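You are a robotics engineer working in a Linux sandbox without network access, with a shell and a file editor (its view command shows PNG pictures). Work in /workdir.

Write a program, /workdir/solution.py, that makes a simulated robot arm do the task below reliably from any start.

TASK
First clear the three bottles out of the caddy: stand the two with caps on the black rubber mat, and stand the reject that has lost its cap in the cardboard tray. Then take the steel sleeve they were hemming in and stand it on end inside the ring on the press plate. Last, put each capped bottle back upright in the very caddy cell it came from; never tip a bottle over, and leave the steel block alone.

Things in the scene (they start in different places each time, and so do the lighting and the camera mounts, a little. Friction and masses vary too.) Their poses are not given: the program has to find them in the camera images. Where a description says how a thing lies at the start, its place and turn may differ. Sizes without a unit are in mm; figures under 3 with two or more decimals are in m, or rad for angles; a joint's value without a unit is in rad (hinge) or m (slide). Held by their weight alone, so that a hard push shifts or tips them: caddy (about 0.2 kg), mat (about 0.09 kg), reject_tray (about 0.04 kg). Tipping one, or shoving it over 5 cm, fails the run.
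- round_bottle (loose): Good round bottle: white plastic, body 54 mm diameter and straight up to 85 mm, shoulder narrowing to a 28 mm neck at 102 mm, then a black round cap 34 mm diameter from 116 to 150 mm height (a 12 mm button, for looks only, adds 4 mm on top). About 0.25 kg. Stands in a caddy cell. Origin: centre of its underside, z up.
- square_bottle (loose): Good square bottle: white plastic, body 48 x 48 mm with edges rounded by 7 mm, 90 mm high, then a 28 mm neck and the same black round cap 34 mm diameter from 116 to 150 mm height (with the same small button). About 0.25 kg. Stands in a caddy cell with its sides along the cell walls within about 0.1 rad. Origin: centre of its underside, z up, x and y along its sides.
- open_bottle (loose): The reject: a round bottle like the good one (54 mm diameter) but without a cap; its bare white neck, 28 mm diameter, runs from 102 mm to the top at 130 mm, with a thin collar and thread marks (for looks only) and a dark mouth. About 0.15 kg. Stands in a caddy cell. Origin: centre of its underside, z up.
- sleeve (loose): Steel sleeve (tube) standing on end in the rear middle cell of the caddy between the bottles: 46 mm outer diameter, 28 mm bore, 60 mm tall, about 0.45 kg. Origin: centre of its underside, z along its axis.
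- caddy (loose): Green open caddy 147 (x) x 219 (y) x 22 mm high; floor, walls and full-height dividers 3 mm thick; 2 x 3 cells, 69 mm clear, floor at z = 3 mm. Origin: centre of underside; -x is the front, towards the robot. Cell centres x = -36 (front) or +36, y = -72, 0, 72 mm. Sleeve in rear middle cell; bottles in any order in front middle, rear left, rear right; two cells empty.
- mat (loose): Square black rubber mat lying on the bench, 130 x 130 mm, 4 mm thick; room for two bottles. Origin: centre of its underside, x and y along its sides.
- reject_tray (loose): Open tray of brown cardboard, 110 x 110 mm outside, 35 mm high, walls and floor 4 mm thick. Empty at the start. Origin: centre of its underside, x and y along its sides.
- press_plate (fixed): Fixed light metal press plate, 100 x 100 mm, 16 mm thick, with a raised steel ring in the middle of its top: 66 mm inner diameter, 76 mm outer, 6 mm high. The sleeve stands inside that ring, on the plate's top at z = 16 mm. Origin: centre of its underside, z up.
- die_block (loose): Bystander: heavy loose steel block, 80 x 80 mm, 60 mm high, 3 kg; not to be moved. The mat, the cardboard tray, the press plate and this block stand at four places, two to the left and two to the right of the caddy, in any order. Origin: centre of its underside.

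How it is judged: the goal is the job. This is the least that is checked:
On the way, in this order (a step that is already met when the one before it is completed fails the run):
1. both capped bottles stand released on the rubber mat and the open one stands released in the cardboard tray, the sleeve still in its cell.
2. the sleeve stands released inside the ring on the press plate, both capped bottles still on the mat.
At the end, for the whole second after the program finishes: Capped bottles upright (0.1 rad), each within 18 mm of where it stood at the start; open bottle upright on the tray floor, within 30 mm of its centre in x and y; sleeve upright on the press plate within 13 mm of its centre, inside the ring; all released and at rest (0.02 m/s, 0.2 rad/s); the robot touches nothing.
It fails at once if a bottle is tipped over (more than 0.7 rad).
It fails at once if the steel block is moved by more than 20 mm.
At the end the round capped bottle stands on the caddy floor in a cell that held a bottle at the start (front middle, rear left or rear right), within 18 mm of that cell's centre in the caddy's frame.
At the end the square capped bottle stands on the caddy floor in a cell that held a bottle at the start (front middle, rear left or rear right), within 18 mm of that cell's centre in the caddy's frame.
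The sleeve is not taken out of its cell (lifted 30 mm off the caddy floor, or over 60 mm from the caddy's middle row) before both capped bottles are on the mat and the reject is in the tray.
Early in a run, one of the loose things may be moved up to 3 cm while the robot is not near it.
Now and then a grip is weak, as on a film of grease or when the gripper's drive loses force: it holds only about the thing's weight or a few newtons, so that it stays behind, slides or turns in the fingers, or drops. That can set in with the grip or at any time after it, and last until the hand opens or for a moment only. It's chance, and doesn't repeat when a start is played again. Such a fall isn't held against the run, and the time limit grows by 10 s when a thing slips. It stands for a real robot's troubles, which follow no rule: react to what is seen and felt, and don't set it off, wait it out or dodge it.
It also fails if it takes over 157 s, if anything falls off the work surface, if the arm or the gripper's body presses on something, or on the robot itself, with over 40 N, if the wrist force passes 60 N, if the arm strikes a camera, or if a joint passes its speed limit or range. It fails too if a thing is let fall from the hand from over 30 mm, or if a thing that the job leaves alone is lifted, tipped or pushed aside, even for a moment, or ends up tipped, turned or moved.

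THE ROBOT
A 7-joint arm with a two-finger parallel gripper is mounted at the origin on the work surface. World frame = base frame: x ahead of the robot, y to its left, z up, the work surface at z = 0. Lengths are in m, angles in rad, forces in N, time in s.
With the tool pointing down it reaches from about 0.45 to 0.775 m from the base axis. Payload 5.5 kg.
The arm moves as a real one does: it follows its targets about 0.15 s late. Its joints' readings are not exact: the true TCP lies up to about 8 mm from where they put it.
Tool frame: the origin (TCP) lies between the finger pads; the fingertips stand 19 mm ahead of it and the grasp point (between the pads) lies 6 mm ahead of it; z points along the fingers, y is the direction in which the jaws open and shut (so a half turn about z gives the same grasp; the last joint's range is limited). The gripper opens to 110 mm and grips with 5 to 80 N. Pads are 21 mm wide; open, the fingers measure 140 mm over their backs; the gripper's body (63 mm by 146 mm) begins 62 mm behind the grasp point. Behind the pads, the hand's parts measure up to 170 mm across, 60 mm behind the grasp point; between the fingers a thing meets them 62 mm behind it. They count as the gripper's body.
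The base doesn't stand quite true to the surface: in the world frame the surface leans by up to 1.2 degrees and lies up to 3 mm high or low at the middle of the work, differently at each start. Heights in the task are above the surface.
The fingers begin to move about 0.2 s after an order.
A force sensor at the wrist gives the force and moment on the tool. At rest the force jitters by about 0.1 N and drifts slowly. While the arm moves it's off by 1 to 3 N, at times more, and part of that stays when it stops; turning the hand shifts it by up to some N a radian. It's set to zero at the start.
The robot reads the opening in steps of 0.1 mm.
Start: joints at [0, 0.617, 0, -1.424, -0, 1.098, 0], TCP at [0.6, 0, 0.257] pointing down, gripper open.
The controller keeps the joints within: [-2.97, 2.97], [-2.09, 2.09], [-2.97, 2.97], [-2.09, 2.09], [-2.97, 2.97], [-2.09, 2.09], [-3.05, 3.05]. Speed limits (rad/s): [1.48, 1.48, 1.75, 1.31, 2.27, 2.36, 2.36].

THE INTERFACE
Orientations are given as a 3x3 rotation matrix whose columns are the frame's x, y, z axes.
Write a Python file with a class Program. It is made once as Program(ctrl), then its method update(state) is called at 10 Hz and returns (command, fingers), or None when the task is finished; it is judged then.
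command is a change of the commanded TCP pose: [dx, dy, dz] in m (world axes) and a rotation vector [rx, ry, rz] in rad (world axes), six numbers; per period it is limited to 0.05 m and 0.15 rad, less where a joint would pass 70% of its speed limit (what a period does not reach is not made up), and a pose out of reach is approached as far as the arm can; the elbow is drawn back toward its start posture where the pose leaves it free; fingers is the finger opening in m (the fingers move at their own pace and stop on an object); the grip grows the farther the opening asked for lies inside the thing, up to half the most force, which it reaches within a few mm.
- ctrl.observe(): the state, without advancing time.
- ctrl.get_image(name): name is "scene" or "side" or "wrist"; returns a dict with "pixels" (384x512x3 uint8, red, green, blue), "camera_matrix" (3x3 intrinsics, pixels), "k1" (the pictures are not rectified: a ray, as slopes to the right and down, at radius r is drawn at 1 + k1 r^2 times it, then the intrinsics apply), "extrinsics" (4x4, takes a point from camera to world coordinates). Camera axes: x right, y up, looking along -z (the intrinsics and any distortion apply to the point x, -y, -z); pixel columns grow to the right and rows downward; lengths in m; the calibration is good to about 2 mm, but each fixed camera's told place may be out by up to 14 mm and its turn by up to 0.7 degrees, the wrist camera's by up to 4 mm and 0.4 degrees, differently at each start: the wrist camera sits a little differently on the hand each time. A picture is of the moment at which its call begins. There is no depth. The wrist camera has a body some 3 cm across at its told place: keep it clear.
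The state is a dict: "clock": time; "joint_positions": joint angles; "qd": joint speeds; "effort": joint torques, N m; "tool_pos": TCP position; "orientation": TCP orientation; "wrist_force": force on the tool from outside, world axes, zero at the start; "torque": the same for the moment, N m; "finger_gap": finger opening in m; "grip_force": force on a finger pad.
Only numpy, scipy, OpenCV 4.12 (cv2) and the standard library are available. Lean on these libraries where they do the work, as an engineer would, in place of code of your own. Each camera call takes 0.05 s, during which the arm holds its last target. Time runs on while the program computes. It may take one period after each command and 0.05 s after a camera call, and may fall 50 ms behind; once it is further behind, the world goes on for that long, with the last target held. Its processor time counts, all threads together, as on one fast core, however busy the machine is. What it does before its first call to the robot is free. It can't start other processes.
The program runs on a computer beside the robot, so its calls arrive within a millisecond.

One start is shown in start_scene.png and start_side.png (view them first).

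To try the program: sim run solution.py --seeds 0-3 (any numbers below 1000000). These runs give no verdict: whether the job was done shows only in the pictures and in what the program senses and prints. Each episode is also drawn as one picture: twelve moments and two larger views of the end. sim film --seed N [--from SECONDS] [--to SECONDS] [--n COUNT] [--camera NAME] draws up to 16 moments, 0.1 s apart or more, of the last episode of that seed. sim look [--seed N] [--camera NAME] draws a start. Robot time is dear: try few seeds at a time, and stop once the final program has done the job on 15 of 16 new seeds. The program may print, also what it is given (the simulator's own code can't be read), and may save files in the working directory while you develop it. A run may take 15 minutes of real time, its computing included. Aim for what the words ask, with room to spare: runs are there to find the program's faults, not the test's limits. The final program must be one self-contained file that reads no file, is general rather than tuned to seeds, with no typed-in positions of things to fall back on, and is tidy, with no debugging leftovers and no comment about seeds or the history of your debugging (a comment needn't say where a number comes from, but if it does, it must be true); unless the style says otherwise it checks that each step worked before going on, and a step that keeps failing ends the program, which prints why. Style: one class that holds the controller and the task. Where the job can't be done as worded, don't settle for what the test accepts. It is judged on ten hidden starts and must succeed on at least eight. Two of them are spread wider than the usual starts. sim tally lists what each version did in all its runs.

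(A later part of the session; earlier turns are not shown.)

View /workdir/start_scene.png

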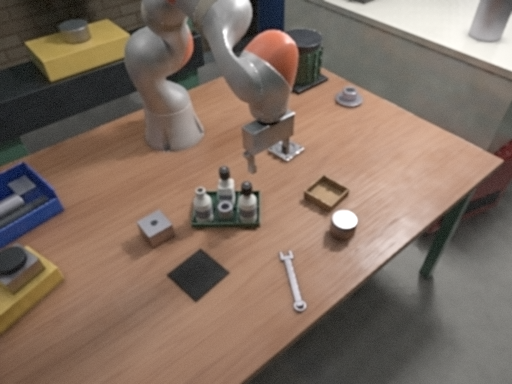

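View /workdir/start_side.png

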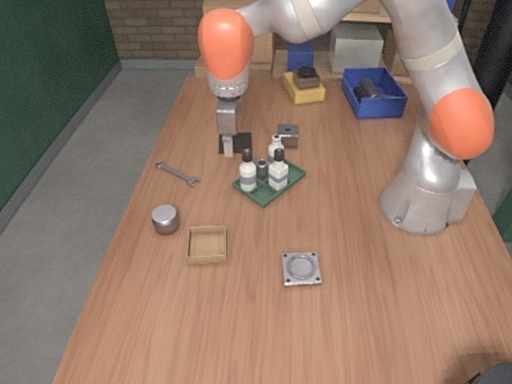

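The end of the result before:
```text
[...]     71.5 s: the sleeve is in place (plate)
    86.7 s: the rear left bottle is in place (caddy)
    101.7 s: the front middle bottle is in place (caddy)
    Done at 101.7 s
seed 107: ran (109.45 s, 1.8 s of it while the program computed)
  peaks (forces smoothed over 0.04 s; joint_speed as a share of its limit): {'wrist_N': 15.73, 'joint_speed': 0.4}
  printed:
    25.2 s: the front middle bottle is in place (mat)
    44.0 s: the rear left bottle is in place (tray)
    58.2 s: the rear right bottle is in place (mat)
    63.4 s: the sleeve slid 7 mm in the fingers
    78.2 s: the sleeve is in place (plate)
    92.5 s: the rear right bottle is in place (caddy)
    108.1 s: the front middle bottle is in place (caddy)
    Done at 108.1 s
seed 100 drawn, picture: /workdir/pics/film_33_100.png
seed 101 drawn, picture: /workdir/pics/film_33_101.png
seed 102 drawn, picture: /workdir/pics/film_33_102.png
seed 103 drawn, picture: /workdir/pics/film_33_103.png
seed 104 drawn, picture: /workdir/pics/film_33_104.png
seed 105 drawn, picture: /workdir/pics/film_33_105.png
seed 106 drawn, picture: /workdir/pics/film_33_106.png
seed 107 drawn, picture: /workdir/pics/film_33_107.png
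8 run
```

```bash
cd /workdir; cat > ends.py <<'E'
import cv2,glob,sys,numpy as np
o=[]
for s in range(int(sys.argv[1]),int(sys.argv[2])+1):
    I=cv2.imread(sorted(glob.glob(f'pics/film_*_{s}.png'))[-1])[675:].copy(); cv2.putText(I,str(s),(520,40),0,1,(0,255,0),2); o.append(cv2.resize(I,None,fx=.85,fy=.85,interpolation=cv2.INTER_AREA))
cv2.imwrite(sys.argv[3],np.vstack([np.hstack(o[i:i+2]) for i in range(0,len(o),2)]))
E
python3 ends.py 100 107 m0.png; sim run solution.py --seeds 108-115 | grep -v drawn; python3 ends.py 108 115 m1.png
```

View /workdir/m0.png

View /workdir/m1.png

```text
seed 108: ran (114.1 s, 0.85 s of it while the program computed)
  peaks (forces smoothed over 0.04 s; joint_speed as a share of its limit): {'wrist_N': 12.5, 'joint_speed': 0.56}
  printed:
    23.7 s: the front middle bottle is in place (tray)
    41.1 s: the rear left bottle is in place (mat)
    57.9 s: the rear right bottle is in place (mat)
    64.0 s: the sleeve slid 32 mm in the fingers
    64.4 s: the sleeve slipped out of the fingers
    80.8 s: the sleeve is in place (plate)
    97.7 s: the rear right bottle is in place (caddy)
    112.8 s: the rear left bottle is in place (caddy)
    Done at 112.8 s
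seed 109: ran (112.17 s, 1.12 s of it while the program computed)
  peaks (forces smoothed over 0.04 s; joint_speed as a share of its limit): {'wrist_N': 22.33, 'joint_speed': 0.61}
  printed:
    24.7 s: the front middle bottle is in place (tray)
    41.6 s: the rear left bottle is in place (mat)
    56.9 s: the rear right bottle is in place (mat)
    62.0 s: the sleeve slid 8 mm in the fingers
    79.2 s: the sleeve is in place (plate)
    94.5 s: the rear right bottle is in place (caddy)
    110.7 s: the rear left bottle is in place (caddy)
    Done at 110.7 s
seed 110: ran (106.32 s, 0.82 s of it while the program computed)
  peaks (forces smoothed over 0.04 s; joint_speed as a share of its limit): {'wrist_N': 15.95, 'joint_speed': 0.36}
  printed:
    24.9 s: the front middle bottle is in place (mat)
    44.8 s: the rear left bottle is in place (tray)
    59.5 s: the rear right bottle is in place (mat)
    74.6 s: the sleeve is in place (plate)
    88.9 s: the rear right bottle is in place (caddy)
    105.0 s: the front middle bottle is in place (caddy)
    Done at 105.0 s
seed 111: ran (107.06 s, 0.61 s of it while the program computed)
  peaks (forces smoothed over 0.04 s; joint_speed as a share of its limit): {'wrist_N': 22.91, 'joint_speed': 0.7}
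  printed:
    26.5 s: the front middle bottle is in place (mat)
    41.0 s: the rear left bottle is in place (mat)
    59.2 s: the rear right bottle is in place (tray)
    74.4 s: the sleeve is in place (plate)
    88.9 s: the rear left bottle is in place (caddy)
    105.7 s: the front middle bottle is in place (caddy)
    Done at 105.7 s
seed 112: ran (109.48 s, 0.63 s of it while the program computed)
  peaks (forces smoothed over 0.04 s; joint_speed as a share of its limit): {'wrist_N': 17.02, 'joint_speed': 0.39}
  printed:
    24.6 s: the front middle bottle is in place (tray)
    41.6 s: the rear left bottle is in place (mat)
    58.7 s: the rear right bottle is in place (mat)
    74.4 s: the sleeve is in place (plate)
    91.8 s: the rear right bottle is in place (caddy)
    108.1 s: the rear left bottle is in place (caddy)
    Done at 108.1 s
seed 113: ran (98.18 s, 0.73 s of it while the program computed)
  peaks (forces smoothed over 0.04 s; joint_speed as a share of its limit): {'wrist_N': 17.97, 'joint_speed': 0.7}
  printed:
    23.7 s: the front middle bottle is in place (mat)
    37.6 s: the rear left bottle is in place (mat)
    52.5 s: the rear right bottle is in place (tray)
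    67.6 s: the sleeve is in place (plate)
    80.6 s: the rear left bottle is in place (caddy)
    96.8 s: the front middle bottle is in place (caddy)
    Done at 96.8 s
seed 114: ran (111.94 s, 1.19 s of it while the program computed)
  peaks (forces smoothed over 0.04 s; joint_speed as a share of its limit): {'wrist_N': 14.84, 'joint_speed': 0.67}
  printed:
    24.0 s: the front middle bottle is in place (mat)
    40.8 s: the rear left bottle is in place (mat)
    59.4 s: the rear right bottle is in place (tray)
    76.3 s: the sleeve is in place (plate)
    94.9 s: the rear left bottle is in place (caddy)
    110.6 s: the front middle bottle is in place (caddy)
    Done at 110.6 s
seed 115: ran (121.03 s, 1.33 s of it while the program computed)
  peaks (forces smoothed over 0.04 s; joint_speed as a share of its limit): {'wrist_N': 24.2, 'joint_speed': 0.69}
  printed:
    25.8 s: the front middle bottle is in place (mat)
    41.2 s: the rear left bottle is in place (tray)
    62.7 s: the rear right bottle is in place (mat)
    78.8 s: the sleeve is in place (plate)
    101.4 s: the rear right bottle is in place (caddy)
    119.7 s: the front middle bottle is in place (caddy)
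    Done at 119.7 s
8 run
```

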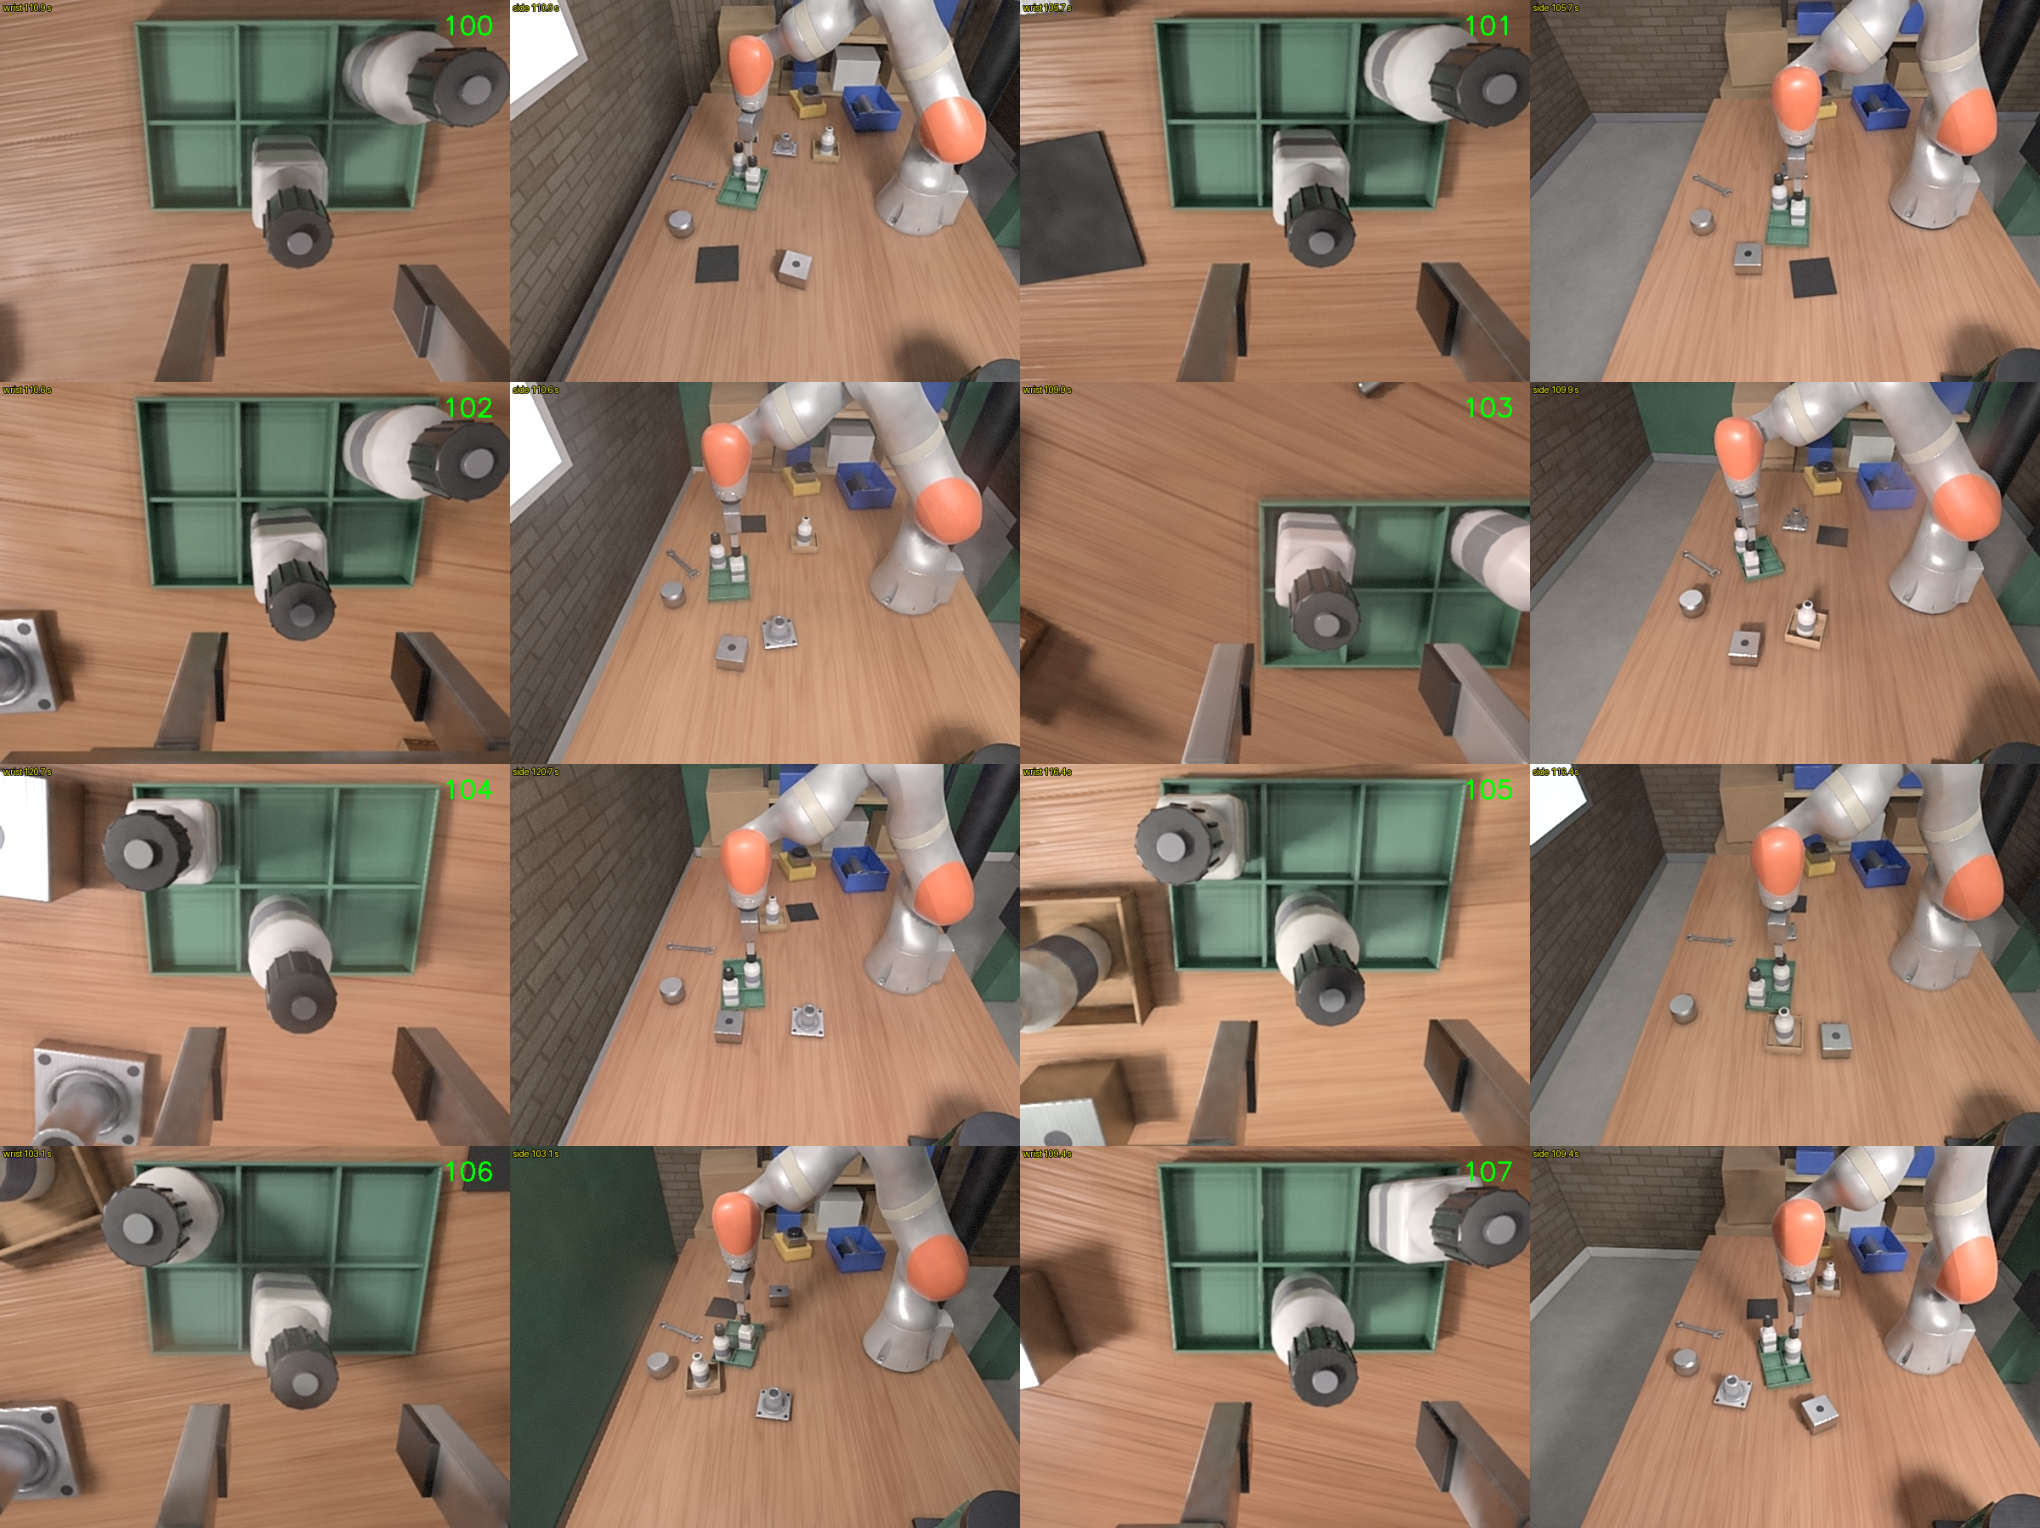

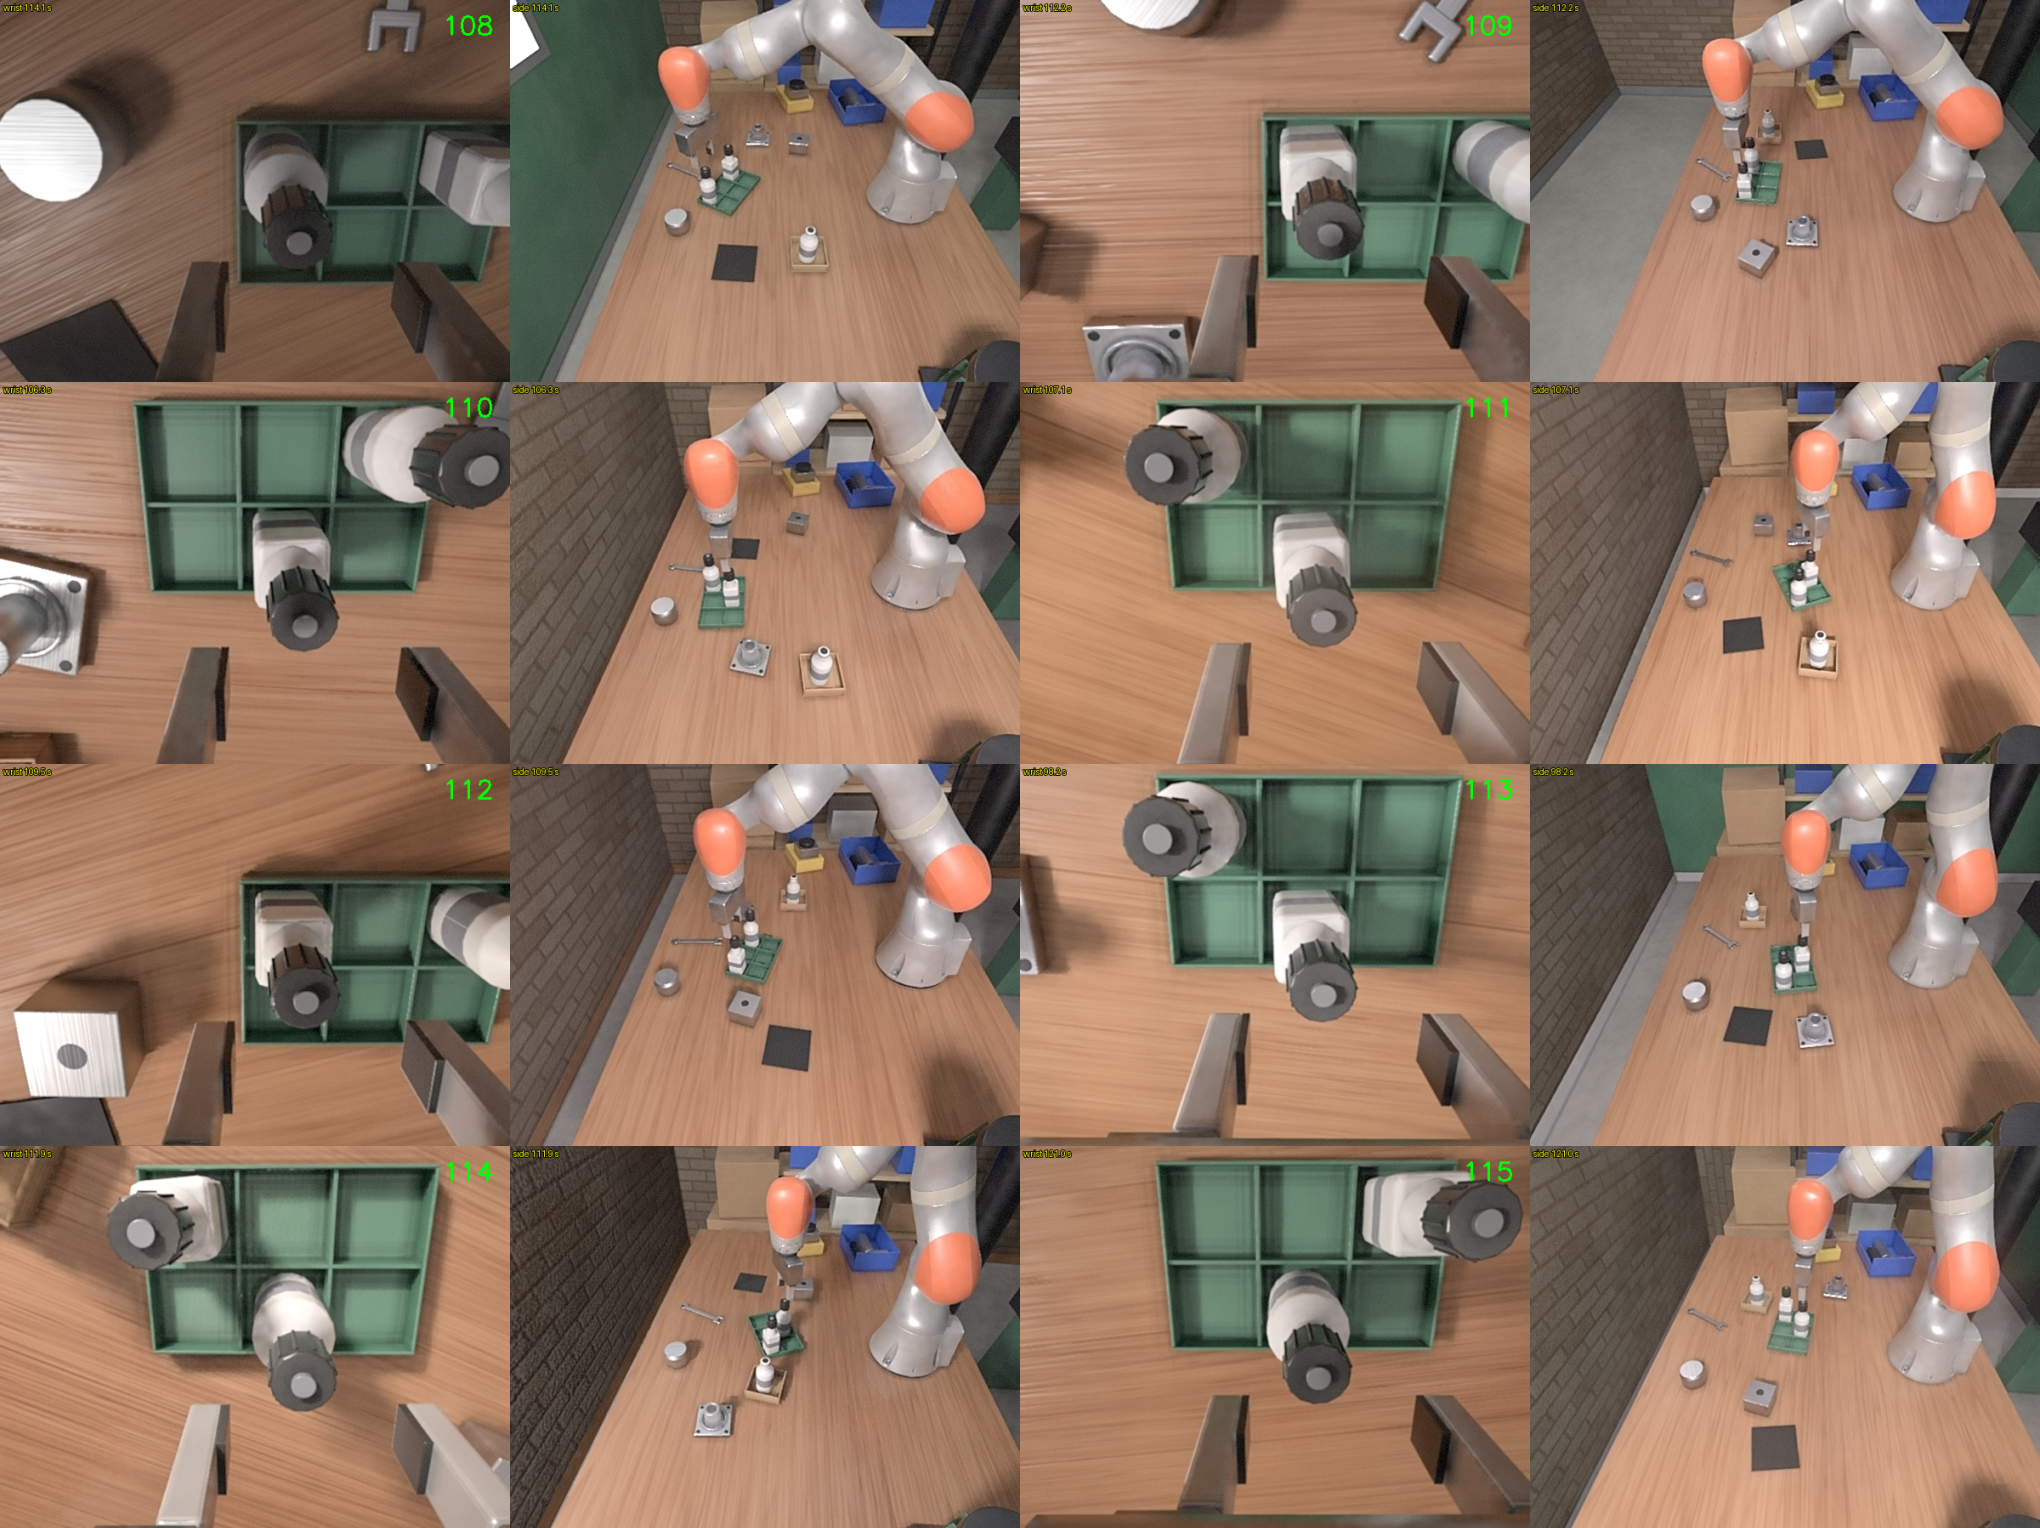

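```bash
cd /workdir; p=$(sim film --seed 108 --from 62.6 --to 66.2 --n 12 --camera wrist | sed 's/picture: //'); cp $p m.png; sim tally; grep -n -i -E "seed|debug|open\(|pickle" solution.py; rm -f dev*.py t*.py probe.py vis.py inj.py; wc -l solution.py
```

View /workdir/m.png

```text
version 1, probe.py: 1 runs, on seeds 0; peak wrist force 4 N, highest fall 0 mm, largest shift of a thing to be left alone 0 mm
version 2, probe.py: 8 runs, on seeds 1-8; peak wrist force 5 N, highest fall 0 mm, largest shift of a thing to be left alone 0 mm
version 3, dev.py: 1 runs, on seeds 1; peak wrist force 39 N, highest fall 0 mm, largest shift of a thing to be left alone 4 mm
version 4, dev.py: 4 runs, on seeds 2-5; peak wrist force 66 N, highest fall 0 mm, largest shift of a thing to be left alone 384 mm
version 5, dev.py: 6 runs, on seeds 0,3,6-9; peak wrist force 35 N, highest fall 0 mm, largest shift of a thing to be left alone 6 mm
version 6, dev2.py: 1 runs, on seeds 10; peak wrist force 3 N, highest fall 0 mm, largest shift of a thing to be left alone 1 mm
version 7, dev3.py: 2 runs, on seeds 11-12; peak wrist force 24 N, highest fall 38 mm, largest shift of a thing to be left alone 6 mm
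version 8, dev3.py: 2 runs, on seeds 13-14; peak wrist force 8 N, highest fall 35 mm, largest shift of a thing to be left alone 301 mm
version 9, solution.py as it stands: 16 runs, on seeds 100-115; peak wrist force 24 N, highest fall 0 mm, largest shift of a thing to be left alone 7 mm
812 solution.py
```

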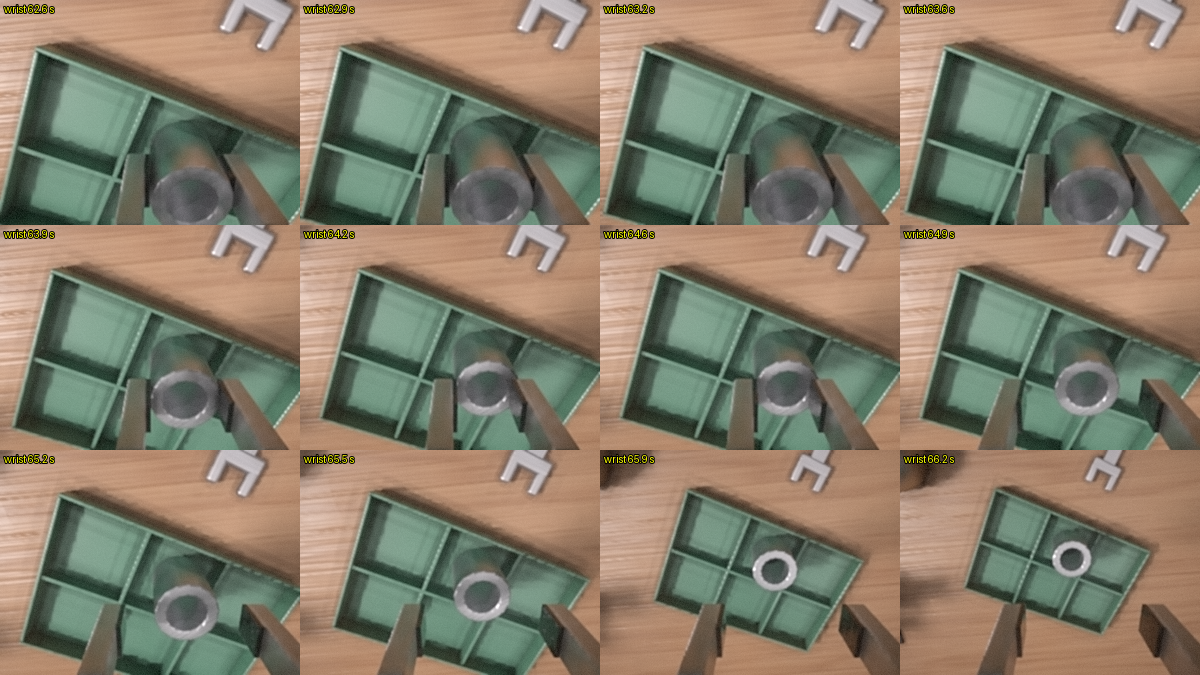

